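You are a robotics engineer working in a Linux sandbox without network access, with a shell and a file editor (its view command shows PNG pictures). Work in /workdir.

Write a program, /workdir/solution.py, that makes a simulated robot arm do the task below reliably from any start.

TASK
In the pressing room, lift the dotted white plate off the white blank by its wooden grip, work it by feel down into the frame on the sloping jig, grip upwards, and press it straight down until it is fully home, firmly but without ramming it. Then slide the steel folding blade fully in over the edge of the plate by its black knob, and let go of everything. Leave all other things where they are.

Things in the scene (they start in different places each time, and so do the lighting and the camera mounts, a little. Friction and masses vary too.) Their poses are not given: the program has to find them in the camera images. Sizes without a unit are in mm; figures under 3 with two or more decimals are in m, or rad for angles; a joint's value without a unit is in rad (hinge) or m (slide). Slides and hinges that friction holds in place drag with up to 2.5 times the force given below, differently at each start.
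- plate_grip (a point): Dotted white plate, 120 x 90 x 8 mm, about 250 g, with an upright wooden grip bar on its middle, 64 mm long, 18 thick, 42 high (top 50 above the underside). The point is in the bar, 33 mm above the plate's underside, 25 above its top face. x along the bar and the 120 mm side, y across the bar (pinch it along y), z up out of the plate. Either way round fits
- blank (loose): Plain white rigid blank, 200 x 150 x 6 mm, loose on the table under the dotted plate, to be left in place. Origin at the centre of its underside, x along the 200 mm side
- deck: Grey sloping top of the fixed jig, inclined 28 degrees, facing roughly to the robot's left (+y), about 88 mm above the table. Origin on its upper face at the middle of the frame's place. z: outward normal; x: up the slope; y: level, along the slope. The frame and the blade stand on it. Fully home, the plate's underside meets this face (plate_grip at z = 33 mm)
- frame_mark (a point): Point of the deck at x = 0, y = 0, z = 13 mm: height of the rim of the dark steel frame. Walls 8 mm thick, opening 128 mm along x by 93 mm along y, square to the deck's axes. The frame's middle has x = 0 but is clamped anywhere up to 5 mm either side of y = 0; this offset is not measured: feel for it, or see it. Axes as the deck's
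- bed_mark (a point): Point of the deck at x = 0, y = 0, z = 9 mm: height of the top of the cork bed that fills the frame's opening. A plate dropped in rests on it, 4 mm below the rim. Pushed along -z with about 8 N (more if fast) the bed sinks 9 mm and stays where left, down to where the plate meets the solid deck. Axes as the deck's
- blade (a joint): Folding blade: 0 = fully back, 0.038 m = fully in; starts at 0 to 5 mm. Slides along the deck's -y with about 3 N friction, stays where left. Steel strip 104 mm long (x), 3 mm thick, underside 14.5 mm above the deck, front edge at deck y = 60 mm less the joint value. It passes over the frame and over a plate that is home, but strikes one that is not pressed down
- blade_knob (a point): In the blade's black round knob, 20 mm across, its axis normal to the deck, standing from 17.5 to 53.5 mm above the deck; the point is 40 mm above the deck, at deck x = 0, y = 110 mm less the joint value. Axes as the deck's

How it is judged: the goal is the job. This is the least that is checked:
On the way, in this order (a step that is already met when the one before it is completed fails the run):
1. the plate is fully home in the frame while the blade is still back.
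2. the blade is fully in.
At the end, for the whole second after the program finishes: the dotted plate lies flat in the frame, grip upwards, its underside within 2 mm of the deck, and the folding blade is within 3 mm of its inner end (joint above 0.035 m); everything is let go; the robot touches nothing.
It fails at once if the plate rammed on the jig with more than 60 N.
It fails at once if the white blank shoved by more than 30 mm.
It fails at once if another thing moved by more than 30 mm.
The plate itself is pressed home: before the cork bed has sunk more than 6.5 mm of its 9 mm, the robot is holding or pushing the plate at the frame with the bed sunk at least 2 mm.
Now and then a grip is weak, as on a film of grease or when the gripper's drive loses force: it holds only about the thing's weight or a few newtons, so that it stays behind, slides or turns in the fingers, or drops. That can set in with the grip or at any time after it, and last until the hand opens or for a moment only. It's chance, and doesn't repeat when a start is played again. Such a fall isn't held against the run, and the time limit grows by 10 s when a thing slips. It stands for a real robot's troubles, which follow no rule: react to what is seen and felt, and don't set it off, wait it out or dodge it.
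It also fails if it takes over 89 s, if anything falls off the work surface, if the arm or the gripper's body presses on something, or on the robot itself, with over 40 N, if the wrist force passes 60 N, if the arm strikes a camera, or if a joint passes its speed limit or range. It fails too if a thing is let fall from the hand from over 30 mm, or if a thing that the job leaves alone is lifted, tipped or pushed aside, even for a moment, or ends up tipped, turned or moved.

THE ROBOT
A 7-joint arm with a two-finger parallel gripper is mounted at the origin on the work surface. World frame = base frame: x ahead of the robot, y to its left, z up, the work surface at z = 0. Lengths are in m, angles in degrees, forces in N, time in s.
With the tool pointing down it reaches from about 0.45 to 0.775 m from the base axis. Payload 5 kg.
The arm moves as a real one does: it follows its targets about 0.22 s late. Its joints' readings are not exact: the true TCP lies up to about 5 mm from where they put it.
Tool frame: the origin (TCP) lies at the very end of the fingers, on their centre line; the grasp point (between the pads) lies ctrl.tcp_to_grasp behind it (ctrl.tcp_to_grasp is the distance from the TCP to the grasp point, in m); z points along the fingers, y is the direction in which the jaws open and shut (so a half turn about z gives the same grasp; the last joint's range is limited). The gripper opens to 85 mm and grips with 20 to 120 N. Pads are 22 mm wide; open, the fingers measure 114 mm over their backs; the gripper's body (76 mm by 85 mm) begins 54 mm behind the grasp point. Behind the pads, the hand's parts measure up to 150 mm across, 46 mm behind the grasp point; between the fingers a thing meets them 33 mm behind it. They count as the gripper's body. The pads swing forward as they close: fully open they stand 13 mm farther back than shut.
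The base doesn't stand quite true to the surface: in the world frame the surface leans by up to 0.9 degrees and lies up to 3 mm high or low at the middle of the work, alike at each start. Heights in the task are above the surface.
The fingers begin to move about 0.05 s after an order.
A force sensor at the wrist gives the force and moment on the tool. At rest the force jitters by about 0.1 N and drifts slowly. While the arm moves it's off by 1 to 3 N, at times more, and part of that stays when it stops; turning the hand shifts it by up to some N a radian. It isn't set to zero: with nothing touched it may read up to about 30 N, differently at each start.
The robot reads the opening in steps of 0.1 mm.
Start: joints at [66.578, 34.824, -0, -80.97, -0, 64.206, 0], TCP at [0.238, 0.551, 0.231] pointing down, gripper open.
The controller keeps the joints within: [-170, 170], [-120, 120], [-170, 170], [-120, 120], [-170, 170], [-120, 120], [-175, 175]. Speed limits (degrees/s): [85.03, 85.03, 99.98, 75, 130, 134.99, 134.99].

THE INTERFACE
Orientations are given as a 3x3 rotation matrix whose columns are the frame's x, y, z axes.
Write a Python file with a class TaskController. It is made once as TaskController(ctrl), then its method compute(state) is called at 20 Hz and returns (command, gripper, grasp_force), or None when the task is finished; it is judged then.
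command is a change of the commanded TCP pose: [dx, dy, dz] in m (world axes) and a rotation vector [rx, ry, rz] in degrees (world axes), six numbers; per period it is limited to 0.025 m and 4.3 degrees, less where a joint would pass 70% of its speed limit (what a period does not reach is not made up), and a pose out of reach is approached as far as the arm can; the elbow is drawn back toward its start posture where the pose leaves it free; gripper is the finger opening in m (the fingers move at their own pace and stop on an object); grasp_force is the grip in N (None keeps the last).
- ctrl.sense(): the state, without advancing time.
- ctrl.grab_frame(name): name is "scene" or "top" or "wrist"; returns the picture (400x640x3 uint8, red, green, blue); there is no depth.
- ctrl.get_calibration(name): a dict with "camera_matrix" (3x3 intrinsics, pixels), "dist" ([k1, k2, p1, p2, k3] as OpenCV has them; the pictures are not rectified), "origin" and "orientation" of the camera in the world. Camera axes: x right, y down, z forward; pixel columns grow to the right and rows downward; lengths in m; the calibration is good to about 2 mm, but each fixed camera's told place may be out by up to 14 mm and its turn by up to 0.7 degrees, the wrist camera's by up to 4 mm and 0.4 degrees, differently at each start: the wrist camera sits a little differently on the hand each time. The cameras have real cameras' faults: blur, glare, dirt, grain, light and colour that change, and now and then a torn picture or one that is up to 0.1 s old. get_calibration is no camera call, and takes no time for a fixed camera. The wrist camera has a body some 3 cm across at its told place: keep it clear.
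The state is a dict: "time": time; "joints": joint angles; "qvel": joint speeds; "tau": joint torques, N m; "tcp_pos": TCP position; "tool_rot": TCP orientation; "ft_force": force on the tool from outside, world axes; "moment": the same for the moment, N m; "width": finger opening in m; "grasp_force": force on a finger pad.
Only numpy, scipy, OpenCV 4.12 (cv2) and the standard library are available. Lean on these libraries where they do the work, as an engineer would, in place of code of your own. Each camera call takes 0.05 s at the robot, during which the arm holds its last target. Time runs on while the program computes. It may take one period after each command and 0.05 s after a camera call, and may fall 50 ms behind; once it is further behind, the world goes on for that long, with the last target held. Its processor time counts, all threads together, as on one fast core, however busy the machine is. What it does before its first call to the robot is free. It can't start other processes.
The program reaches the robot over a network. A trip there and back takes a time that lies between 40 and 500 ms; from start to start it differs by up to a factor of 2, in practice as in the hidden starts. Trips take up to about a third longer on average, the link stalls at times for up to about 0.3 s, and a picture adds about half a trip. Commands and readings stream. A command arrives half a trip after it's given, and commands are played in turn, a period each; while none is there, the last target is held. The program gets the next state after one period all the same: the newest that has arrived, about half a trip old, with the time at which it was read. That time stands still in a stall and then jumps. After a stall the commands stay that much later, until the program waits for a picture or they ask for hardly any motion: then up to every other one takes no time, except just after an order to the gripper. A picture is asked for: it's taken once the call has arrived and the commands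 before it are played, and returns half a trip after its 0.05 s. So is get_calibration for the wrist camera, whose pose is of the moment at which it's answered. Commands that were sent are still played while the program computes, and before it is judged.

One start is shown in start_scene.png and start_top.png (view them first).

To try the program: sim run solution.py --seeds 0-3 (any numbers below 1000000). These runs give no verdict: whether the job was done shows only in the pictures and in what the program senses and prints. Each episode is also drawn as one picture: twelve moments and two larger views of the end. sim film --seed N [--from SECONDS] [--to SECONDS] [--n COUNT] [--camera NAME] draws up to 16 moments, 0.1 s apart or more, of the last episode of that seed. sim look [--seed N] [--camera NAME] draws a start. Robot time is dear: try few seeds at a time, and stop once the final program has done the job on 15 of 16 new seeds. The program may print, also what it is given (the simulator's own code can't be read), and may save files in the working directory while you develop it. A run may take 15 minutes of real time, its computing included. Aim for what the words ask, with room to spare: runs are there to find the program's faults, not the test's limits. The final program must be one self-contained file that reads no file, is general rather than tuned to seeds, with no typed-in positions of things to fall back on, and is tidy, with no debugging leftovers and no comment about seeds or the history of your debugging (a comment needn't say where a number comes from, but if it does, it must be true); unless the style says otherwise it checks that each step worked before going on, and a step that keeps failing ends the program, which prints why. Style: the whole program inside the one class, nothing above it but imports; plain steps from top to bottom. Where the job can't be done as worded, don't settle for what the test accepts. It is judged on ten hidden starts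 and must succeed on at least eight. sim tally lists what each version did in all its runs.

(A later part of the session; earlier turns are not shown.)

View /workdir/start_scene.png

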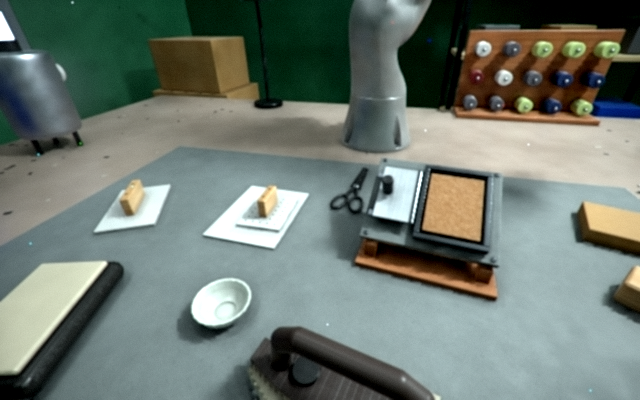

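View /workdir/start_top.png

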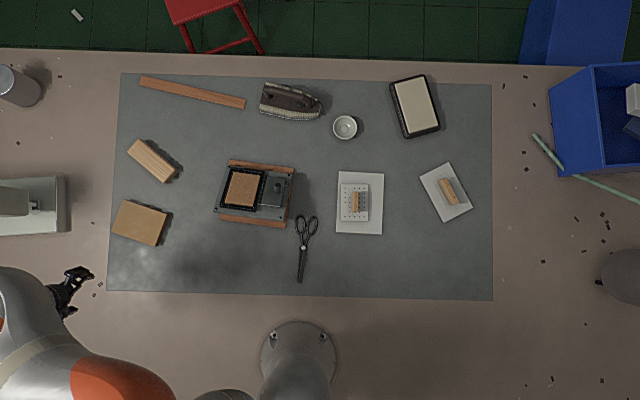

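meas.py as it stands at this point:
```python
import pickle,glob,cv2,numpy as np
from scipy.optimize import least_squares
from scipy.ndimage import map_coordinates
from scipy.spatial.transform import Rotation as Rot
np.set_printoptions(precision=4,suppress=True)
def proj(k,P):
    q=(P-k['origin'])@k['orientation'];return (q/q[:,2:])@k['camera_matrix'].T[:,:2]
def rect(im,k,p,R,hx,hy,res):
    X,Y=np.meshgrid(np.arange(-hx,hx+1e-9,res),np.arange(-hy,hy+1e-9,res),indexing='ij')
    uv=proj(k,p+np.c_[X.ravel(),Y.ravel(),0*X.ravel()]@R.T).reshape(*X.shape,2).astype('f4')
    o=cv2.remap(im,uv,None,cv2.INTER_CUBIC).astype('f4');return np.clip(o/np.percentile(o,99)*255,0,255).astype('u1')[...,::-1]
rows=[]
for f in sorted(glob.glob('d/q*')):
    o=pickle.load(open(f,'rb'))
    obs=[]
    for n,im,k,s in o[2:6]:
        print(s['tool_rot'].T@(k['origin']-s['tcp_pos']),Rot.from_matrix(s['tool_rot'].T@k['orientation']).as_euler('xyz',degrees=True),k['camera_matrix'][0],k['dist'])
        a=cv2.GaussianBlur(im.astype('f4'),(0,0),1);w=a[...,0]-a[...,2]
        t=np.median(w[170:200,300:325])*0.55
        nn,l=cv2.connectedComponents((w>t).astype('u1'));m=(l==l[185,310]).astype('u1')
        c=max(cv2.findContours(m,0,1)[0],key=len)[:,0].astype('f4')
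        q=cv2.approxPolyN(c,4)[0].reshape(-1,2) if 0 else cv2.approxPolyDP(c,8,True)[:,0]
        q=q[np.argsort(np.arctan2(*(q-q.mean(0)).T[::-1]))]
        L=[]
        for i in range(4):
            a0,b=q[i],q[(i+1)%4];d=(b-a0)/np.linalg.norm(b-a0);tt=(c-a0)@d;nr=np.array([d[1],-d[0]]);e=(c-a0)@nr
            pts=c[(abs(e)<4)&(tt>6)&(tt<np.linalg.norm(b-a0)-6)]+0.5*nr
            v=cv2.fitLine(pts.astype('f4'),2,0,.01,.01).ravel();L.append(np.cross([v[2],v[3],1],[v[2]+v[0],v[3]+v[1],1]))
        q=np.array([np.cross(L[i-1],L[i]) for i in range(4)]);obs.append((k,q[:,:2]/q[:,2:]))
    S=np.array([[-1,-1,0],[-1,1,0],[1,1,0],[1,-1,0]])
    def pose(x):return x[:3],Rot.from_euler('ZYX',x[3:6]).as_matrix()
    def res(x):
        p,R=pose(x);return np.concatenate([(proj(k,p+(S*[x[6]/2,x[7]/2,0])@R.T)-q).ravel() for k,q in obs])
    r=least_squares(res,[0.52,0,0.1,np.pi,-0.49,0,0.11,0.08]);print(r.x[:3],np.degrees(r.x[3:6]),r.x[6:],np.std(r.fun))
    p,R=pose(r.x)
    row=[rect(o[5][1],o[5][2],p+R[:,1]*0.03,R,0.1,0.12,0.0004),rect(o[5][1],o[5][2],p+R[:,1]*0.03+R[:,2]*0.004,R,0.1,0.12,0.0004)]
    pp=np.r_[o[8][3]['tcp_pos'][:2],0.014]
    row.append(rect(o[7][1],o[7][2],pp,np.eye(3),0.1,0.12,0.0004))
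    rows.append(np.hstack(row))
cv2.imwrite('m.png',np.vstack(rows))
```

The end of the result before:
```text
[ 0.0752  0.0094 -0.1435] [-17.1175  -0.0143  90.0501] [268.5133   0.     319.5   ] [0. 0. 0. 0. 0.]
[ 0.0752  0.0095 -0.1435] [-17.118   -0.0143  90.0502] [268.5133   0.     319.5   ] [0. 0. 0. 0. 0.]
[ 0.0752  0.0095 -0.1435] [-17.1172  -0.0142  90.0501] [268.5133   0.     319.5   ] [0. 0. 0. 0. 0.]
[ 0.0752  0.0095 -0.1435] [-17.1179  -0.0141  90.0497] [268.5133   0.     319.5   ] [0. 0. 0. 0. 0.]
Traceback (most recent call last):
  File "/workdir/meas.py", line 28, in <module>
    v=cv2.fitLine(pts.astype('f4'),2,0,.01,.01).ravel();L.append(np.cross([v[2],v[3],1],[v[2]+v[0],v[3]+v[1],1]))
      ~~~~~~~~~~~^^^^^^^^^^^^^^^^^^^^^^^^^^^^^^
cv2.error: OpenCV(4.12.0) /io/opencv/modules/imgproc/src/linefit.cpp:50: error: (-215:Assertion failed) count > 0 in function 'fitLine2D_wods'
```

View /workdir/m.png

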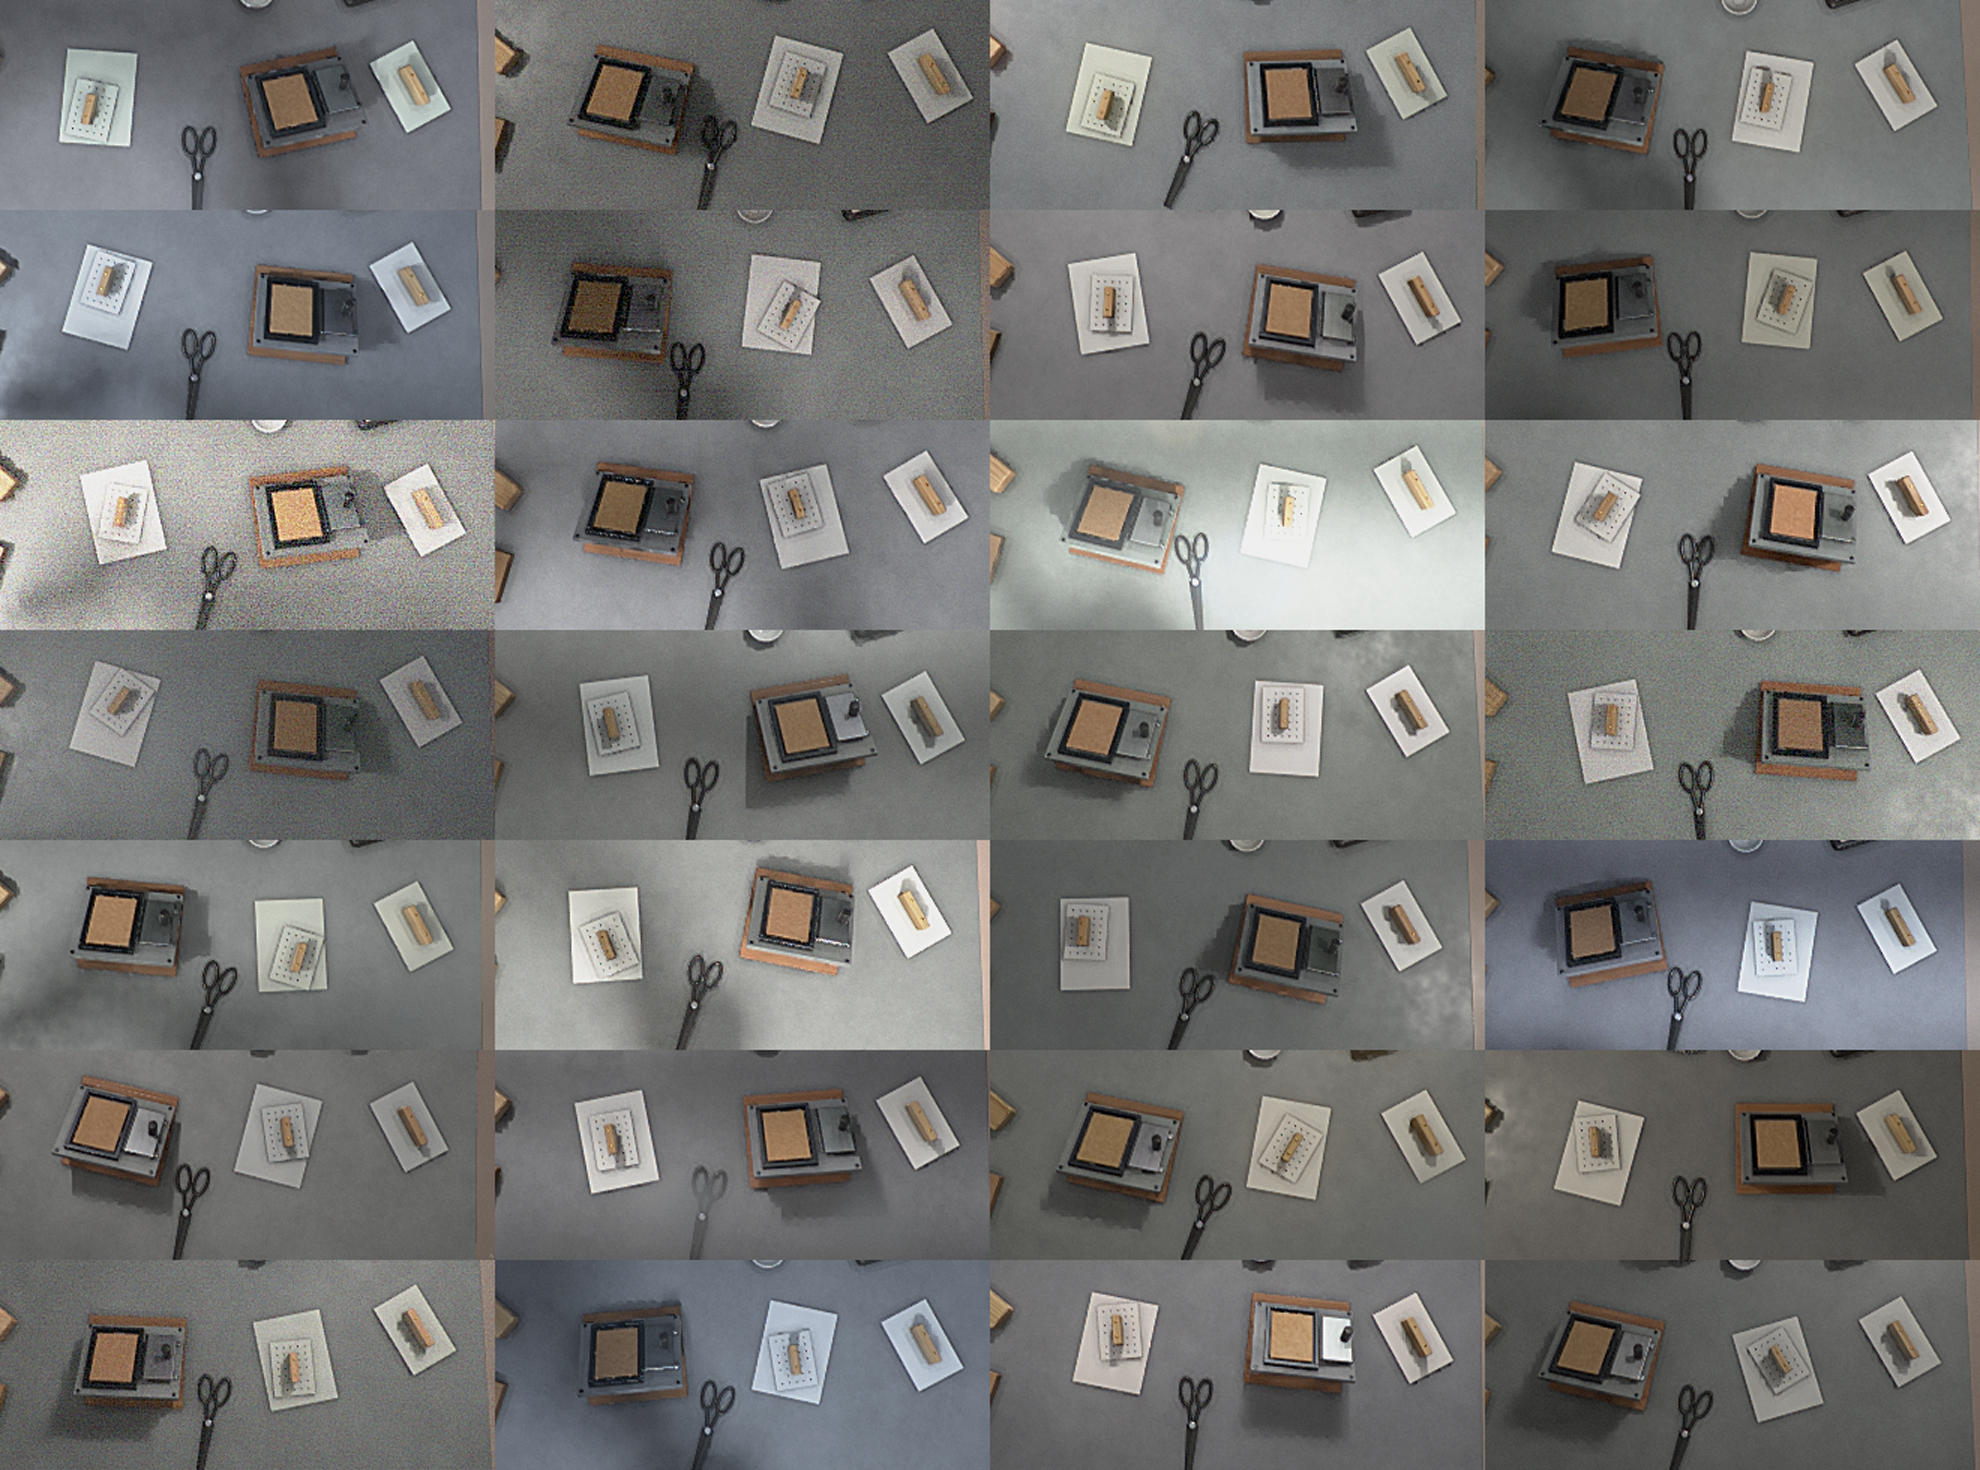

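```bash
cd /workdir; sed -i 's/q=cv2.approxPolyN(c,4).*/q=cv2.approxPolyN(cv2.convexHull(c),4).reshape(-1,2)/; s/w=a\[...,0\]-a\[...,2\]/w=a[...,0]-a[...,2]*1.05/; s/\*0.55/*0.5/' meas.py; python3 meas.py
```

View /workdir/m.png

```text
[ 0.0752  0.0094 -0.1435] [-17.1175  -0.0143  90.0501] [268.5133   0.     319.5   ] [0. 0. 0. 0. 0.]
[ 0.0752  0.0095 -0.1435] [-17.118   -0.0143  90.0502] [268.5133   0.     319.5   ] [0. 0. 0. 0. 0.]
[ 0.0752  0.0095 -0.1435] [-17.1172  -0.0142  90.0501] [268.5133   0.     319.5   ] [0. 0. 0. 0. 0.]
[ 0.0752  0.0095 -0.1435] [-17.1179  -0.0141  90.0497] [268.5133   0.     319.5   ] [0. 0. 0. 0. 0.]
[0.5627 0.141  0.1468] [169.8313 -27.6416 -26.9448] [0.135  0.2055] 90.01057094908789
[ 0.0752  0.0095 -0.1435] [-17.1172  -0.0136  90.0504] [268.5133   0.     319.5   ] [0. 0. 0. 0. 0.]
[ 0.0752  0.0095 -0.1435] [-17.1174  -0.0141  90.0504] [268.5133   0.     319.5   ] [0. 0. 0. 0. 0.]
[ 0.0752  0.0094 -0.1435] [-17.1172  -0.0138  90.0498] [268.5133   0.     319.5   ] [0. 0. 0. 0. 0.]
[ 0.0752  0.0095 -0.1435] [-17.1176  -0.0137  90.0504] [268.5133   0.     319.5   ] [0. 0. 0. 0. 0.]
[ 0.5044 -0.1922  0.0984] [193.2761 -28.065   -1.4832] [0.1132 0.0847] 0.2604361202978005
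```

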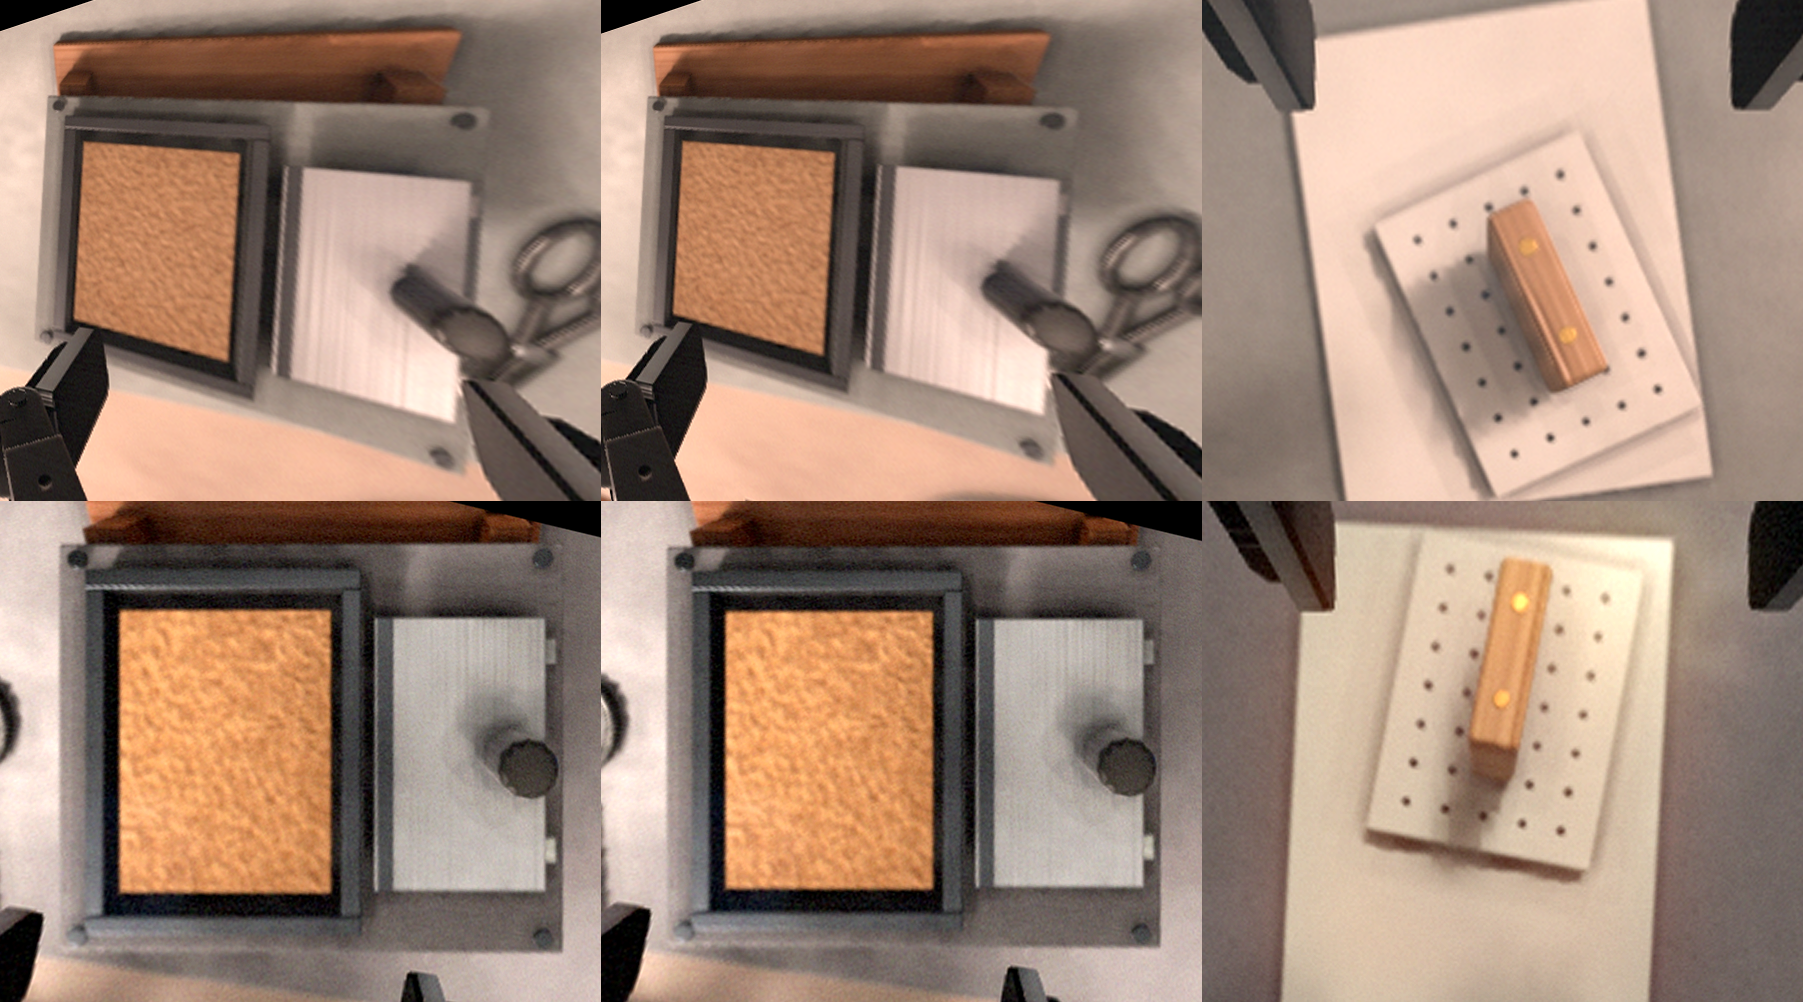

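```bash
cd /workdir; cat > vis.py <<'E'
import cv2
import numpy as np
from scipy.ndimage import gaussian_filter1d, map_coordinates
from scipy.optimize import least_squares
from scipy.spatial import cKDTree
from scipy.spatial.transform import Rotation

class V:
    CORK = np.array([0.113, 0.0845])
    DOT_PITCH = 0.016
    SLOPE = 28.0
    BED_HEIGHT = 0.096
    PLATE_THICKNESS = 0.008

    # ---------------------------------------------------------------- seeing

    @staticmethod
    def pose(position=(0, 0, 0), rotation=np.eye(3)):
        pose = np.eye(4)
        pose[:3, :3], pose[:3, 3] = rotation, position
        return pose

    @staticmethod
    def project(view, points):
        """Pixels of world points."""
        local = (points - view["origin"]) @ view["orientation"]
        return (local / local[..., 2:]) @ view["camera_matrix"][:2].T

    def plan_view(self, view, height):
        """Warmth and log brightness of a level plane within reach, and each cell's place."""
        x, y = np.mgrid[0.25:0.85:self.CELL, -0.6:0.6:self.CELL]
        places = np.dstack([x, y, np.full_like(x, height)])
        pixels = self.project(view, places).astype(np.float32)
        plan = cv2.remap(view["image"], pixels, None, cv2.INTER_LINEAR,
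                         borderMode=cv2.BORDER_REPLICATE)
        plan = cv2.GaussianBlur(plan, (0, 0), 0.8) + 4
        return (plan[..., 0] - plan[..., 2]) / plan.sum(2), np.log(plan.mean(2)), places
    CELL = 0.003

    def match_boxes(self, layers):
        """Best match at each cell, and its yaw, of patterns of nested rectangles.

        layers: pairs of a plan and its pattern [(length, width, value), ...], outermost first."""
        yaws = np.radians(np.arange(-90, 90, 10))
        scores = np.zeros((len(yaws),) + layers[0][0].shape, np.float32)
        for plan, boxes in layers:
            half = int(np.hypot(*boxes[0][:2]) / 2 / self.CELL) + 1
            x, y = np.mgrid[-half:half + 1, -half:half + 1] * self.CELL
            padded = cv2.copyMakeBorder(plan, *[half] * 4, cv2.BORDER_REPLICATE)
            for score, yaw in zip(scores, yaws):
                along = abs(x * np.cos(yaw) + y * np.sin(yaw))
                across = abs(y * np.cos(yaw) - x * np.sin(yaw))
                pattern = np.full(x.shape, np.nan, np.float32)
                for length, width, value in boxes:
                    pattern[(along < length / 2) & (across < width / 2)] = value
                mask = np.isfinite(pattern).astype(np.float32)
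                match = cv2.matchTemplate(padded, np.nan_to_num(pattern), cv2.TM_CCOEFF_NORMED, mask=mask)
                score += np.nan_to_num(match, posinf=0, neginf=0) / len(layers)
        return scores.max(0), yaws[scores.argmax(0)]

    @staticmethod
    def peaks(score, radius, least):
        """Cells of the local maxima above `least`, best first."""
        highest = cv2.dilate(score, np.ones((2 * radius + 1,) * 2, np.uint8))
        cells = np.argwhere((score == highest) & (score > least))
        return cells[np.argsort(-score[tuple(cells.T)])]

    def spot_beds(self, view):
        warmth, light, places = self.plan_view(view, self.BED_HEIGHT)
        score, yaw = self.match_boxes([
            (warmth, [(0.140, 0.125, 0), (0.100, 0.085, 1)]),
            (light, [(0.155, 0.135, 0.5), (0.128, 0.110, 0), (0.100, 0.085, 1)])])
        return [(places[i, j], yaw[i, j], score[i,j]) for i, j in self.peaks(score, 20, 0.4)]

    def spot_grips(self, view):
        warmth, light, places = self.plan_view(view, 0.04)
        score, _ = self.match_boxes([(warmth, [(0.110, 0.080, 0), (0.066, 0.022, 1)])])
        white = cv2.blur(light, (45, 45)) - cv2.blur(light, (101, 101))
        cells = sorted(map(tuple, self.peaks(score, 20, 0.6)), key=lambda cell: -white[cell])
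        return [(places[cell],score[cell],white[cell]) for cell in cells]
E
cat > t1.py <<'E'
from vis import *
import pickle,time,glob
np.set_printoptions(precision=3,suppress=True)
v=V();k=pickle.load(open('d/p0.pkl','rb'))['top'][1]
for i in list(range(1,7))+list(range(9,33)):
    w=dict(k,image=cv2.imread(f'pics/look_{i}.png')[...,::-1].astype('f4'))
    t=time.process_time();b=v.spot_beds(w);g=v.spot_grips(w)
    print(i,round(time.process_time()-t,2),' '.join(f'{p[:2]} {np.degrees(y):.0f} {s:.2f}' for p,y,s in b[:2]),'|',' '.join(f'{p[:2]} {s:.2f} {y:.2f}' for p,s,y in g[:3]))
E
python3 t1.py
```

```text
1 0.79 [ 0.505 -0.183] 20 0.84 [ 0.769 -0.345] -70 0.69 | [ 0.55 -0.45] 0.74 0.23 [0.49 0.24] 0.92 0.20 [ 0.433 -0.294] 0.73 -0.03
2 0.77 [0.52  0.162] -20 0.77 [ 0.793 -0.393] -70 0.57 | [ 0.547 -0.219] 0.91 0.22 [ 0.556 -0.513] 0.71 0.18 [0.406 0.072] 0.60 0.01
3 0.77 [ 0.52  -0.198] 0 0.81 [ 0.796 -0.36 ] -70 0.64 | [ 0.577 -0.462] 0.76 0.19 [0.499 0.183] 0.90 0.12 [ 0.604 -0.141] 0.65 -0.02
4 0.77 [0.517 0.195] -10 0.81 [ 0.766 -0.336] -70 0.66 | [ 0.517 -0.171] 0.93 0.17 [ 0.544 -0.453] 0.76 0.15 [0.796 0.249] 0.67 0.07
5 0.76 [ 0.508 -0.186] 0 0.84 [ 0.784 -0.342] -70 0.68 | [ 0.568 -0.45 ] 0.77 0.22 [0.571 0.207] 0.90 0.17 [ 0.421 -0.132] 0.70 0.05
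6 0.75 [0.511 0.204] -10 0.78 [ 0.76  -0.354] -70 0.61 | [ 0.502 -0.198] 0.90 0.19 [ 0.538 -0.462] 0.72 0.16 [0.409 0.099] 0.67 -0.07
9 0.75 [ 0.505 -0.201] -10 0.82 [ 0.766 -0.384] -70 0.61 | [0.526 0.177] 0.93 0.18 [ 0.535 -0.495] 0.75 0.15 [ 0.571 -0.315] 0.75 -0.04
10 0.76 [0.517 0.201] 0 0.81 [ 0.766 -0.363] -70 0.60 | [ 0.538 -0.471] 0.77 0.16 [ 0.532 -0.213] 0.91 0.16 [0.439 0.084] 0.74 0.04
11 0.75 [ 0.517 -0.195] 10 0.84 [ 0.763 -0.375] -70 0.55 | [ 0.532 -0.483] 0.70 0.15 [0.526 0.174] 0.88 0.12 [ 0.439 -0.3  ] 0.73 0.01
12 0.74 [0.532 0.153] -10 0.80 [ 0.784 -0.375] -70 0.68 | [ 0.568 -0.492] 0.74 0.16 [ 0.544 -0.213] 0.93 0.15 [0.427 0.066] 0.68 0.04
13 0.77 [0.52  0.174] -20 0.80 [ 0.796 -0.372] -70 0.66 | [ 0.529 -0.204] 0.92 0.08 [0.436 0.225] 0.61 0.08 [ 0.583 -0.477] 0.78 0.06
14 0.81 [ 0.523 -0.219] -10 0.85 [0.448 0.516] -20 0.63 | [0.538 0.174] 0.93 0.15 [ 0.556 -0.483] 0.75 0.06 [ 0.619 -0.177] 0.61 -0.04
15 0.8 [ 0.514 -0.195] 0 0.83 [ 0.799 -0.363] -70 0.64 | [ 0.58  -0.474] 0.76 0.18 [0.571 0.177] 0.89 0.12 [ 0.43  -0.135] 0.66 -0.01
16 0.79 [ 0.514 -0.216] 10 0.85 [ 0.769 -0.378] -70 0.69 | [0.526 0.183] 0.92 0.09 [ 0.535 -0.495] 0.79 0.06 [0.817 0.216] 0.65 0.00
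17 0.77 [0.508 0.195] -20 0.82 [0.391 0.456] -10 0.61 | [ 0.544 -0.195] 0.94 0.19 [ 0.562 -0.462] 0.77 0.13 [0.418 0.084] 0.62 0.04
18 0.78 [ 0.517 -0.234] 0 0.81 [0.418 0.501] -20 0.66 | [0.532 0.159] 0.91 0.16 [ 0.544 -0.498] 0.73 0.13 [ 0.418 -0.327] 0.77 -0.03
19 0.78 [0.544 0.18 ] -10 0.83 [ 0.769 -0.357] -70 0.68 | [ 0.475 -0.207] 0.92 0.16 [ 0.541 -0.462] 0.75 0.13 [0.445 0.084] 0.74 0.04
20 0.78 [ 0.559 -0.192] -10 0.83 [0.418 0.462] -20 0.59 | [0.499 0.192] 0.93 0.17 [ 0.574 -0.462] 0.74 0.17 [ 0.478 -0.126] 0.73 0.08
21 0.76 [ 0.502 -0.174] -10 0.85 [0.403 0.471] -20 0.60 | [0.529 0.231] 0.92 0.16 [ 0.544 -0.453] 0.78 0.14 [0.814 0.243] 0.66 0.01
22 0.77 [0.523 0.189] 10 0.77 [0.412 0.462] -20 0.66 | [ 0.496 -0.192] 0.92 0.24 [ 0.541 -0.453] 0.81 0.16 [0.817 0.231] 0.67 0.08
23 0.77 [0.559 0.201] -20 0.79 [ 0.787 -0.348] -70 0.63 | [ 0.55 -0.18] 0.92 0.12 [ 0.568 -0.447] 0.78 0.10 [0.619 0.084] 0.80 0.01
24 0.77 [ 0.535 -0.186] 10 0.83 [ 0.799 -0.369] -70 0.62 | [ 0.568 -0.483] 0.76 0.26 [0.532 0.183] 0.92 0.23 [ 0.442 -0.147] 0.68 -0.04
25 0.74 [0.526 0.174] -20 0.81 [0.412 0.441] -20 0.62 | [ 0.517 -0.213] 0.91 0.21 [ 0.55  -0.492] 0.74 0.11 [0.82  0.204] 0.73 0.02
26 0.75 [ 0.517 -0.186] 0 0.81 [ 0.766 -0.345] -70 0.65 | [ 0.541 -0.459] 0.75 0.27 [0.526 0.195] 0.92 0.19 [0.817 0.234] 0.65 0.00
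27 0.75 [0.508 0.177] -10 0.80 [ 0.796 -0.348] -70 0.62 | [ 0.496 -0.195] 0.91 0.18 [ 0.577 -0.465] 0.78 0.11 [0.415 0.072] 0.74 -0.01
28 0.76 [0.52  0.159] 0 0.86 [ 0.772 -0.381] -70 0.70 | [ 0.511 -0.207] 0.91 0.22 [ 0.541 -0.492] 0.76 0.18 [0.439 0.051] 0.74 0.01
29 0.76 [ 0.553 -0.204] 0 0.73 [0.439 0.447] -20 0.60 | [0.574 0.159] 0.92 0.24 [ 0.565 -0.474] 0.75 0.18 [ 0.628 -0.306] 0.72 0.04
30 0.76 [0.529 0.204] -20 0.81 [ 0.775 -0.348] -70 0.65 | [ 0.514 -0.198] 0.91 0.16 [ 0.562 -0.459] 0.78 0.11 [0.811 0.234] 0.68 0.05
31 0.79 [0.478 0.186] -10 0.83 [ 0.775 -0.366] -70 0.62 | [ 0.475 -0.21 ] 0.93 0.19 [ 0.559 -0.48 ] 0.75 0.15 [0.808 0.234] 0.68 0.04
32 0.81 [0.514 0.171] 0 0.83 [ 0.796 -0.384] -70 0.62 | [ 0.55  -0.219] 0.93 0.16 [ 0.577 -0.495] 0.74 0.13 [0.43  0.057] 0.70 0.07
```

```bash
cd /workdir; cat >> vis.py <<'E'

    def fit_bed(self, view, middle, yaw):
        """Pose of the cork's top face from its four edges, and the share of them that fits."""
        def bed_pose(p):
            return self.pose(p[:3], Rotation.from_euler("ZYX", p[3:]).as_matrix())

        outward = np.repeat([[1, 0], [-1, 0], [0, 1], [0, -1]], 24, axis=0)
        along = outward[:, ::-1] * np.tile(np.linspace(-0.8, 0.8, 24), 4)[:, None]
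        outline = (outward + along) * self.CORK / 2

        def pixels(p, points):
            return self.project(view, p[:3] + points @ bed_pose(p)[:3, :2].T)

        def misfit(p):
            a, b = pixels(p, outline), pixels(p, outline + 0.01 * outward[:, ::-1])
            normal = (b - a)[:, ::-1] * [1, -1] / np.linalg.norm(b - a, axis=1)[:, None]
            lean = np.degrees([p[4] + np.radians(self.SLOPE), p[5]])
            return np.r_[((edges - a) * normal).sum(1), 0.6 * lean]

        image = cv2.GaussianBlur(view["image"], (0, 0), 0.8)
        warm, grey = image[..., 0] - image[..., 2], image.mean(2)
        p = np.r_[middle, yaw, -np.radians(self.SLOPE), 0]
        for channel, reach in (warm, 0.016), (warm, 0.006), (grey, 0.003), (grey, 0.002):
            offsets = np.linspace(-reach, reach, 81)
            scan = pixels(p, outline[:, None] + outward[:, None] * offsets[:, None])
            profiles = map_coordinates(channel, [scan[..., 1], scan[..., 0]], order=1, mode="nearest")
            slopes = gaussian_filter1d(profiles, 0.0007 / (offsets[1] - offsets[0]), order=1, mode="nearest")
            edges = scan[np.arange(len(scan)), slopes.argmin(1)]
            fit = least_squares(misfit, p, loss="soft_l1", f_scale=0.5, x_scale=[0.1] * 3 + [1] * 3, max_nfev=30)
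            p = fit.x
        self.dbg=(p,np.std(fit.fun))
        return bed_pose(p), np.mean(abs(fit.fun[:-2]) < 0.6)

    @staticmethod
    def find_dots(view):
        """Pixels of small dark spots that have a brighter ground all round."""
        grey = np.log(cv2.GaussianBlur(view["image"].mean(2), (0, 0), 0.9) + 8)
        ground = np.min([cv2.morphologyEx(grey, cv2.MORPH_CLOSE, line) for line in (
            np.ones((1, 13), np.uint8), np.ones((13, 1), np.uint8),
            np.eye(9, dtype=np.uint8), np.eye(9, dtype=np.uint8)[::-1].copy())], axis=0)
        depth = ground - grey
        depth[ground < np.percentile(grey, 30)] = 0
        depth[:4] = depth[-4:] = depth[:, :4] = depth[:, -4:] = 0
        dots = []
        for row, column in V.peaks(depth, 4, 0.07)[:120]:
            patch = depth[row - 4:row + 5, column - 4:column + 5]
            m = cv2.moments(np.maximum(patch - 0.4 * depth[row, column], 0))
            dots.append([column - 4 + m["m10"] / m["m00"], row - 4 + m["m01"] / m["m00"]])
        return np.array(dots).reshape(-1, 2)

    @staticmethod
    def find_lattice(dots):
        """The largest square lattice among the dots: their pixels and their whole-number cells."""
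        best = np.empty((0, 2)), np.empty((0, 2))
        if len(dots) < 8:
            return best
        for seed, *near in cKDTree(dots).query(dots, 5)[1][:50]:
            steps = dots[near] - dots[seed]
            steps_unit = steps / np.linalg.norm(steps, axis=1)[:, None]
            square = np.flatnonzero(abs(steps_unit @ steps_unit[0]) < 0.5)
            if not len(square):
                continue
            basis = steps[[0, square[0]]]
            cells = (dots - dots[seed]) @ np.linalg.inv(basis if np.linalg.det(basis) < 0 else basis[::-1])
            for reach, slack in (2, 0.25), (3, 0.2), (6, 0.15), (6, 0.08):
                whole = np.round(cells)
                on = (abs(cells - whole).max(1) < slack) & (abs(whole).max(1) <= reach)
                homography = cv2.findHomography(dots[on], whole[on])[0] if on.sum() >= 6 else None
                if homography is None:
                    break
                cells = cv2.perspectiveTransform(dots[None], homography)[0]
            else:
                if len(np.unique(whole[on], axis=0)) == on.sum() > len(best[0]):
                    best = dots[on], whole[on]
        return best

    def see_plate(self, view):
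        """Pose of the middle of the plate's underside from its 7 x 5 dots, or None."""
        dots, cells = self.find_lattice(self.find_dots(view))
        self.dbg=dots
        if len(dots) < 10:
            return None
        points = np.c_[cells * self.DOT_PITCH, np.zeros(len(cells))]
        camera = view["camera_matrix"]
        _, turn, shift = cv2.solvePnP(points, dots, camera, None, flags=cv2.SOLVEPNP_SQPNP)
        turn, shift = cv2.solvePnPRefineLM(points, dots, camera, None, turn, shift)
        lattice = (self.pose(view["origin"], view["orientation"])
                   @ self.pose(shift.ravel(), cv2.Rodrigues(turn)[0]))

        # Which cell is the middle: the one whose window holds most dots with the bar lying on wood.
        image = cv2.GaussianBlur(view["image"], (0, 0), 1) + 4
        warmth = (image[..., 0] - image[..., 2]) / image.sum(2)
        best, plate = 0, None
        ...
E
python3 - <<'E'
s=open('/workdir/vis.py').read()
i=s.index("        # Which cell is the middle")
s=s[:i]+'''        # The middle cell: its window holds the most dots, and none of them lies under the bar.
        options = []
        for quarter in np.eye(3), np.array([[0, -1, 0], [1, 0, 0], [0, 0, 1]]):
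            for middle in np.mgrid[-4:5, -4:5].reshape(2, -1).T:
                x, y = abs((cells - middle) @ quarter[:2, :2]).T
                count = np.sum((x <= 3) & (y <= 2) & ((x == 3) | (y > 0)))
                options.append((count, self.pose([*middle * self.DOT_PITCH, -self.PLATE_THICKNESS], quarter)))
        options.sort(key=lambda option: -option[0])
        self.cnt=[o[0] for o in options[:3]],len(dots)
        if options[0][0] == options[1][0]:
            return None
        return lattice @ options[0][1]
'''
open('/workdir/vis.py','w').write(s)
E
cat > t2.py <<'E'
from vis import *
import pickle,time,glob
np.set_printoptions(precision=4,suppress=True)
v=V()
eul=lambda T:Rotation.from_matrix(T[:3,:3]).as_euler('ZYX',degrees=True)
for f in sorted(glob.glob('d/q*')):
    o=[dict(k,image=im.astype('f4')) for n,im,k,s in pickle.load(open(f,'rb'))]
    p,y,s=v.spot_beds(o[0])[0];print('top',p,y,s)
    p,y,s=v.spot_beds(o[2])[0];print('wrist',p,y,s)
    for yy in y,y+np.pi:
        t=time.process_time();T,q=v.fit_bed(o[2],p,yy);print(T[:3,3],eul(T),q,v.dbg[1],time.process_time()-t)
    for w in o[3:6]:
        T,q=v.fit_bed(w,T[:3,3],yy);print(T[:3,3],eul(T),q,v.dbg[1])
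    for w in o[2:]:
        t=time.process_time();T=v.see_plate(w);print('plate',len(v.find_dots(w)),len(v.dbg),None if T is None else (T[:3,3],eul(T),v.cnt),time.process_time()-t)
E
python3 t2.py
```

```text
top [0.532 0.189 0.096] -0.3490658503988659 0.7605064
wrist [0.508 0.186 0.096] -0.17453292519943295 0.69973826
[0.5119 0.1862 0.1009] [ -8.0486 -24.4314  -6.1387] 0.4895833333333333 1.131240865429266 0.030659233999999813
[0.5222 0.1833 0.0991] [166.5574 -28.5034  -0.0703] 1.0 0.0789427551030921 0.027962902000000067
[0.5233 0.1829 0.1019] [166.4385 -28.372   -0.6162] 1.0 0.09236628757110349
[0.5237 0.1827 0.1018] [166.418  -28.4239  -0.6195] 1.0 0.09597971354375115
[0.5236 0.1833 0.1021] [166.4567 -28.3102  -0.5821] 1.0 0.09341633223145922
plate 67 21 (array([ 0.5488, -0.1799, -0.0051]), array([-155.896,   -0.239,   -0.487]), ([np.int64(19), np.int64(17), np.int64(15)], 21)) 0.04497874200000007
plate 72 23 (array([ 0.555 , -0.1696,  0.0185]), array([-154.8519,    0.5083,   79.8548]), ([np.int64(15), np.int64(14), np.int64(14)], 23)) 0.03926249500000001
plate 73 16 None 0.036167610999999766
plate 102 19 None 0.04410975100000014
plate 100 33 (array([ 0.5473, -0.1656, -0.0034]), array([-156.0847,    0.7554,   -2.9525]), ([np.int64(30), np.int64(26), np.int64(24)], 33)) 0.04708914499999972
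plate 56 32 (array([ 0.5482, -0.1667,  0.0003]), array([-155.5078,   -0.0372,   -0.0483]), ([np.int64(25), np.int64(20), np.int64(20)], 32)) 0.04008452600000023
plate 43 25 (array([ 0.5483, -0.167 ,  0.0015]), array([-155.5216,   -0.5197,   -0.6482]), ([np.int64(21), np.int64(18), np.int64(16)], 25)) 0.03575049099999994
top [ 0.496 -0.18   0.096] 0.3490658503988659 0.8520441
wrist [ 0.496 -0.195  0.096] 0.17453292519943295 0.7680507
[ 0.498  -0.1936  0.0926] [13.8047  0.6373 -0.3453] 0.6458333333333334 1.835740268728008 0.03803127400000017
[ 0.5037 -0.1918  0.0969] [-166.6008  -28.0692   -0.2427] 1.0 0.10635696279884754 0.022702145999999868
[ 0.5044 -0.1923  0.0989] [-166.7392  -27.8229   -1.0328] 1.0 0.10695322754234741
[ 0.5049 -0.1924  0.0989] [-166.7659  -27.8579   -1.0741] 1.0 0.1287764058601211
[ 0.5045 -0.192   0.0987] [-166.7454  -27.9684   -1.1302] 1.0 0.11828622262890028
plate 86 15 (array([ 0.4791,  0.2322, -0.0008]), array([168.2753,   0.7395,   0.6615]), ([np.int64(13), np.int64(12), np.int64(10)], 15)) 0.034143530000000144
plate 97 11 (array([0.4965, 0.13  , 0.043 ]), array([-120.1806,  -39.6555,  -29.6781]), ([np.int64(10), np.int64(9), np.int64(8)], 11)) 0.03427790900000005
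plate 91 12 None 0.03444811000000003
plate 96 12 None 0.03286763799999992
plate 50 29 (array([ 0.481 ,  0.2167, -0.0015]), array([169.1703,  -0.531 ,  -0.5639]), ([np.int64(29), np.int64(24), np.int64(24)], 29)) 0.04151388799999989
plate 44 29 (array([0.4817, 0.2166, 0.0015]), array([169.218 ,  -0.5042,  -0.2155]), ([np.int64(29), np.int64(24), np.int64(24)], 29)) 0.03818303400000023
plate 37 31 (array([0.4819, 0.2165, 0.0028]), array([169.3192,  -0.6285,   0.2445]), ([np.int64(29), np.int64(26), np.int64(24)], 31)) 0.039079885000000036
```

```bash
cd /workdir; sed -i 's/DOT_PITCH = 0.016/DOT_PITCH = 0.0155/' vis.py; cat vis.py > exp.py; cat >> exp.py <<'E'

import pickle,time
class TaskController(V):
    FLIP=np.diag([-1.,1,-1,1])
    def __init__(s, ctrl):
        s.c=ctrl; s.g=s.run(); s.open=0.085; s.F=60; s.out=[]
    def compute(s,state):
        s.s=state
        return next(s.g,None)
    def tcp(s): return s.pose(s.s['tcp_pos'],s.s['tool_rot'])
    def gap(s,a,b): return np.r_[b[:3,3]-a[:3,3],Rotation.from_matrix(b[:3,:3]@a[:3,:3].T).as_rotvec(degrees=True)]
    def go(s,T,v=0.25,w=30,wait=True):
        g=s.gap(s.T,T)
        n=int(max(np.linalg.norm(g[:3])/v,np.linalg.norm(g[3:])/w,0.3)*30)
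        u=np.linspace(0,1,n+1);u=u*u*(3-2*u)
        for d in np.diff(u): yield g*d,s.open,s.F
        s.T=T
        if wait:
            for i in range(30):
                yield np.zeros(6),s.open,s.F
                if np.linalg.norm(s.gap(s.tcp(),T)[:3])<0.0002: break
            yield from s.wait(3)
            print(s.s['time'],i,s.gap(s.tcp(),T),s.s['ft_force'])
    def wait(s,n):
        for i in range(n): yield np.zeros(6),s.open,s.F
    def pic(s,n='wrist'):
        im=s.c.grab_frame(n);k=s.c.get_calibration(n);s.out.append((n,im,k,s.c.sense()));return dict(k,image=im.astype('f4'))
    def run(s):
        np.set_printoptions(precision=4,suppress=True,linewidth=200)
        eul=lambda T:Rotation.from_matrix(T[:3,:3]).as_euler('ZYX',degrees=True)
        s.T=s.tcp();top=s.pic('top');D=np.diag([1.,-1,-1]);P=s.pose
        j=s.spot_beds(top)[0][0];g=s.spot_grips(top); g=max(g,key=lambda a:a[1])[0]
        yield from s.go(P([j[0],j[1],0.23],D))
        w=s.pic();p,y,_=s.spot_beds(w)[0];B,q=s.fit_bed(w,p,y+np.pi);print(B[:3,3],eul(B),q)
        yield from s.go(B@P([0.04,0,0.05])@s.FLIP)
        w=s.pic();B,q=s.fit_bed(w,B[:3,3],y+np.pi);print(B[:3,3],eul(B),q)
        Fr=B@P([0,0,-0.009])
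        yield from s.go(B@P([0.04,0,0.09])@s.FLIP,wait=False)
        yield from s.go(P([g[0],g[1],0.18],D),wait=False)
        yield from s.go(P([g[0]-0.02,g[1],0.11],D))
        Pl=s.see_plate(s.pic());print(Pl[:3,3],eul(Pl))
        if Pl[0,0]>0: Pl=Pl@np.diag([-1,-1,1,1])
        s.open=0.05
        yield from s.go(Pl@P([0,0,0.07])@s.FLIP)
        X=s.see_plate(s.pic())
        if X is not None: print(X[:3,3],eul(X))
        yield from s.go(Pl@P([0,0,0.016])@s.FLIP,v=0.1)
        s.pic()
        s.open=0
        for i in range(20):
            yield from s.wait(1); print(s.s['width'],s.s['grasp_force'],s.s['ft_force'])
        s.pic()
        yield from s.go(P([0,0,0.16])@s.T)
        X=s.see_plate(s.pic())
        if X is not None: H=np.linalg.inv(s.tcp())@X;print('held',H[:3,3],eul(H),s.cnt)
        yield from s.go(Fr@P([0,0,0.09])@s.FLIP)
        yield from s.go(Fr@P([0,0,0.04])@s.FLIP)
        X=s.see_plate(s.pic())
        pickle.dump(s.out,open('d/r%d.pkl'%(time.time()*10%1e6),'wb'))
        if X[0,0]>0: X=X@np.diag([-1,-1,1,1])
        H=np.linalg.inv(s.tcp())@X;print('held',H[:3,3],eul(H),s.cnt)
        G=Fr@P([0,OFF,0.016])@np.linalg.inv(H)
        yield from s.go(G)
        f0=s.s['ft_force'];m0=s.s['moment'];R=Fr[:3,:3]
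        z=0.016
        for i in range(220):
            f=(s.s['ft_force']-f0)@R;m=(s.s['moment']-m0)@R
            if i%3==0:print('%.2f %.2f'%(s.s['time'],z*1e3),((np.linalg.inv(Fr)@s.tcp()@H)[:3,3]*1e3).round(2),f.round(1),m.round(2))
            if f[2]>33:break
            z-=0.0001
            yield np.r_[-0.0001*R[:,2],0,0,0],s.open,s.F
        for i in range(20):
            f=(s.s['ft_force']-f0)@R;m=(s.s['moment']-m0)@R
            if i%3==0:print('%.2f %.2f'%(s.s['time'],z*1e3),((np.linalg.inv(Fr)@s.tcp()@H)[:3,3]*1e3).round(2),f.round(1),m.round(2))
            yield from s.wait(1)
        X=s.see_plate(s.pic())
        if X is not None:print((np.linalg.inv(Fr)@X)[:3,3],eul(np.linalg.inv(Fr)@X))
OFF=0
E
sim run exp.py --seeds 2
```

```text
seed 2: ran (37.28 s, 1.47 s of it while the program computed)
  peaks (forces smoothed over 0.04 s; joint_speed as a share of its limit): {'wrist_N': 44.92, 'joint_speed': 0.31}
  printed:
    5.05 10 [ 0.     -0.      0.      0.0003 -0.0012 -0.0059] [ -2.0055  -5.7825 -19.3186]
    [0.5022 0.18   0.0972] [168.2099 -28.6703   0.3236] 1.0
    8.1167 9 [-0.      0.     -0.      0.0027  0.0188 -0.0057] [ -1.8601  -5.7777 -19.2092]
    [0.503  0.1811 0.1   ] [168.3938 -28.0508  -0.3773] 1.0
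    12.4583 14 [-0.     -0.     -0.     -0.0003  0.0001  0.0004] [ -1.6395  -5.9261 -19.3275]
    [ 0.5244 -0.1897  0.0076] [161.6948   0.6879   0.7953]
    14.4083 10 [ 0.      0.     -0.     -0.0011 -0.0013 -0.0185] [ -2.2481  -5.7679 -19.25  ]
    [ 0.5243 -0.1886  0.0066] [161.3988  -0.1419  -0.4872]
    16.3 11 [-0.      0.     -0.      0.0002  0.0002  0.0016] [ -2.3571  -5.6957 -19.0362]
    0.049980000000000004 0.0 [ -2.3972  -5.6322 -19.1578]
    0.049980000000000004 0.0 [ -2.4281  -5.72   -19.0779]
    0.049980000000000004 0.0 [ -2.4128  -5.7454 -19.0808]
    0.04641 0.0 [ -2.3239  -5.7932 -19.269 ]
    0.03927 0.0 [ -2.3701  -5.7554 -19.1894]
    0.03171 0.0 [ -2.3636  -5.7266 -19.3114]
    0.022995 0.0 [ -2.3246  -5.6747 -19.258 ]
    0.017325 58.95962834358215 [-11.8902  -8.7802  16.739 ]
    0.01722 58.09335172176361 [-5.5231 -4.2413 -3.3923]
    0.01722 58.1317412853241 [-5.2629 -4.2678 -3.8173]
    0.01722 58.129305839538574 [-5.246  -4.3673 -3.8641]
    0.01722 58.12998175621033 [-5.1839 -4.3626 -3.9212]
    0.01722 58.1297492980957 [-5.2146 -4.3709 -3.8029]
    0.01722 58.12882840633392 [-5.1416 -4.3204 -3.8546]
    0.01722 58.12920391559601 [-5.3235 -4.3717 -3.9128]
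    0.01722 58.12989592552185 [-5.2231 -4.444  -3.8042]
    0.01722 58.12765896320343 [-5.1615 -4.3999 -3.7866]
    0.01722 58.129854798316956 [-5.3058 -4.3663 -3.828 ]
    0.01722 58.12908411026001 [-5.2998 -4.3653 -3.6925]
    0.01722 58.13020348548889 [-5.2552 -4.4294 -3.8308]
    19.9083 15 [ 0.0001 -0.      0.0001 -0.0046 -0.0123 -0.0004] [ -2.3861  -5.7658 -22.4241]
    held [ 0.0002 -0.0007  0.0164] [-179.3454    0.047   178.822 ] ([np.int64(15), np.int64(14), np.int64(14)], 17)
    23.325 12 [-0.      0.      0.0001  0.0041  0.0043  0.0036] [ -1.9566  -5.9493 -22.207 ]
    24.575 12 [-0.      0.      0.0001  0.0037 -0.0007  0.0025] [ -1.7947  -5.9925 -22.096 ]
    held [-0.0005 -0.0004  0.0168] [179.7805   3.0362 178.8301] ([np.int64(16), np.int64(15), np.int64(15)], 17)
    25.9833 8 [-0.      0.      0.0001 -0.0106 -0.0187  0.0043] [ -1.8856  -5.9021 -22.2194]
    25.98 16.00 [-0.04  0.   15.96] [0. 0. 0.] [0. 0. 0.]
    26.13 15.70 [-0.03  0.03 15.92] [ 0.1 -0.1  0.1] [-0.   -0.    0.01]
    26.28 15.40 [-0.05  0.03 15.85] [ 0.  -0.1 -0. ] [-0.    0.    0.01]
    26.43 15.10 [-0.05  0.   15.64] [ 0.1 -0.   0.1] [ 0. -0.  0.]
    26.58 14.80 [-0.06  0.03 15.36] [-0.   0.2 -0. ] [0.01 0.   0.01]
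    26.73 14.50 [-0.05  0.02 15.06] [0.  0.1 0. ] [0.01 0.   0.01]
    26.88 14.20 [-0.05  0.03 14.76] [0.1 0.3 0.1] [-0. -0.  0.]
    27.03 13.90 [-0.05  0.03 14.46] [ 0.2  0.1 -0.1] [ 0.01 -0.    0.01]
    27.18 13.60 [-0.05  0.02 14.18] [ 0.   0.1 -0. ] [0.01 0.   0.  ]
    27.32 13.30 [-0.05  0.02 13.88] [0.2 0.1 0. ] [0.   0.   0.01]
    27.48 13.00 [-0.06  0.02 13.58] [ 0.   0.1 -0. ] [ 0.   -0.01 -0.  ]
    27.63 12.70 [-0.06  0.02 13.27] [ 0.   0.2 -0.1] [ 0.01 -0.    0.01]
    27.78 12.40 [-0.05  0.02 12.96] [0.1 0.1 0.1] [0.01 0.   0.01]
    27.93 12.10 [-0.05  0.01 12.67] [ 0.2 -0.   0.1] [-0. -0. -0.]
    28.07 11.80 [-0.08  0.02 12.45] [0.  0.2 2.1] [-0.   -0.05  0.01]
    28.23 11.50 [-0.13  0.03 12.24] [-0.2  0.6  4.8] [ 0.   -0.13  0.03]
    28.36 11.20 [-0.16  0.03 12.08] [-0.1  0.9  7. ] [ 0.02 -0.19  0.02]
    28.52 10.90 [-0.17  0.03 11.8 ] [-0.2  0.9  7.3] [ 0.02 -0.21  0.02]
    28.68 10.60 [-0.17  0.03 11.52] [-0.2  1.   7.5] [ 0.03 -0.21  0.03]
    28.82 10.30 [-0.17  0.03 11.21] [-0.2  1.   7.3] [ 0.03 -0.21  0.04]
    28.98 10.00 [-0.17  0.03 10.92] [-0.3  0.9  7.4] [ 0.03 -0.22  0.03]
    29.12 9.70 [-0.17  0.03 10.62] [-0.2  1.   7.3] [ 0.03 -0.21  0.04]
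    29.27 9.40 [-0.17  0.03 10.3 ] [-0.3  1.   7.2] [ 0.02 -0.22  0.05]
    29.43 9.10 [-0.17  0.03 10.  ] [-0.1  0.9  7.3] [ 0.03 -0.22  0.04]
    29.57 8.80 [-0.17  0.03  9.71] [-0.1  1.   7.3] [ 0.03 -0.21  0.03]
    29.73 8.50 [-0.17  0.03  9.41] [0.1 0.8 7.4] [ 0.02 -0.22  0.03]
    29.88 8.20 [-0.17  0.03  9.11] [0.  1.2 7.3] [ 0.01 -0.21  0.04]
    30.02 7.90 [-0.17  0.03  8.81] [-0.   1.2  7.2] [ 0.02 -0.21  0.03]
    30.18 7.60 [-0.18  0.03  8.5 ] [0.  0.8 7.2] [ 0.03 -0.21  0.02]
    30.33 7.30 [-0.17  0.03  8.2 ] [-0.   1.   7.3] [ 0.01 -0.21  0.03]
    30.48 7.00 [-0.17  0.03  7.9 ] [0.  1.  7.2] [ 0.01 -0.21  0.04]
    30.62 6.70 [-0.17  0.03  7.61] [-0.   0.9  7.2] [ 0.02 -0.22  0.03]
    30.78 6.40 [-0.17  0.04  7.3 ] [-0.1  1.   7.2] [ 0.03 -0.2   0.02]
    30.93 6.10 [-0.17  0.03  6.99] [-0.1  1.   7.3] [ 0.02 -0.2   0.02]
    31.08 5.80 [-0.17  0.04  6.69] [-0.1  1.   7.2] [ 0.01 -0.21  0.03]
    31.23 5.50 [-0.17  0.03  6.41] [-0.3  1.   7.2] [ 0.01 -0.22  0.04]
    31.38 5.20 [-0.17  0.03  6.12] [-0.2  0.8  7.4] [ 0.01 -0.21  0.02]
    31.53 4.90 [-0.17  0.04  5.79] [-0.1  0.9  7.3] [ 0.01 -0.21  0.03]
    31.68 4.60 [-0.18  0.04  5.51] [-0.1  0.8  7.3] [ 0.   -0.21  0.03]
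    31.82 4.30 [-0.17  0.03  5.2 ] [-0.2  0.8  7.3] [ 0.01 -0.21  0.04]
    31.98 4.00 [-0.18  0.04  4.9 ] [-0.1  0.7  7.1] [ 0.02 -0.2   0.03]
    32.12 3.70 [-0.18  0.03  4.61] [-0.2  0.9  7.1] [ 0.01 -0.21  0.04]
    32.27 3.40 [-0.18  0.03  4.31] [-0.2  0.8  7.2] [ 0.02 -0.21  0.03]
    32.42 3.10 [-0.18  0.03  4.01] [-0.2  0.8  7.2] [ 0.01 -0.2   0.04]
    32.58 2.80 [-0.18  0.03  3.72] [-0.1  0.9  7.2] [ 0.   -0.19  0.03]
    32.73 2.50 [-0.21  0.04  3.48] [-0.3  1.3  9.1] [ 0.03 -0.23  0.04]
    32.88 2.20 [-0.26  0.05  3.31] [-0.4  2.  11.8] [ 0.07 -0.3   0.06]
    33.02 1.90 [-0.32  0.08  3.15] [-0.7  2.6 15.1] [ 0.13 -0.37  0.07]
    33.18 1.60 [-0.4   0.1   2.99] [-1.   3.2 18.6] [ 0.2  -0.47  0.1 ]
    33.33 1.30 [-0.5   0.09  2.72] [-2.2  2.9 18.7] [ 0.11 -0.14  0.05]
    33.48 1.00 [-0.57  0.11  2.56] [-2.5  3.6 22.1] [ 0.18 -0.23  0.07]
    33.63 0.70 [-0.64  0.07  2.29] [-3.3  3.1 22. ] [ 0.07 -0.01  0.02]
    33.77 0.40 [-0.71  0.09  2.14] [-3.6  3.9 25.3] [ 0.13 -0.08  0.05]
    33.92 0.10 [-0.74 -0.    1.8 ] [-4.2  2.3 23.4] [-0.24  0.15 -0.06]
    34.08 -0.20 [-0.75  0.02  1.51] [-4.2  2.6 24.1] [-0.19  0.14 -0.04]
    34.23 -0.50 [-0.8   0.01  1.33] [-4.3  1.7 20. ] [-0.33  0.42 -0.12]
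    34.38 -0.80 [-0.84  0.03  1.11] [-3.2  3.8 28.6] [-0.15  0.15 -0.09]
    34.47 -1.10 [-0.86  0.05  1.04] [-2.6  4.5 31.4] [-0.09  0.01 -0.08]
    34.58 -1.20 [-0.87  0.07  0.97] [-1.4  5.3 35. ] [-0.01 -0.17 -0.07]
    34.73 -1.20 [-0.89  0.09  0.89] [ 0.2  6.6 39.8] [ 0.14 -0.41 -0.06]
    34.88 -1.20 [-0.9   0.12  0.82] [ 1.9  7.6 44.4] [ 0.25 -0.62 -0.04]
    35.02 -1.20 [-0.87  0.13  0.79] [ 2.9  8.1 46. ] [ 0.33 -0.81 -0.03]
    35.17 -1.20 [-0.88  0.14  0.79] [ 3.   8.1 46.4] [ 0.34 -0.83 -0.04]
    35.33 -1.20 [-0.88  0.14  0.78] [ 3.   8.1 46.5] [ 0.33 -0.85 -0.04]
    35.48 -1.20 [-0.88  0.14  0.78] [ 3.   8.2 46.6] [ 0.34 -0.84 -0.03]
    [ 0.0007 -0.0004  0.0005] [-0.8097 -1.7062  0.0869]
seed 2 drawn, picture: /workdir/pics/film_4_2.png
1 run
```

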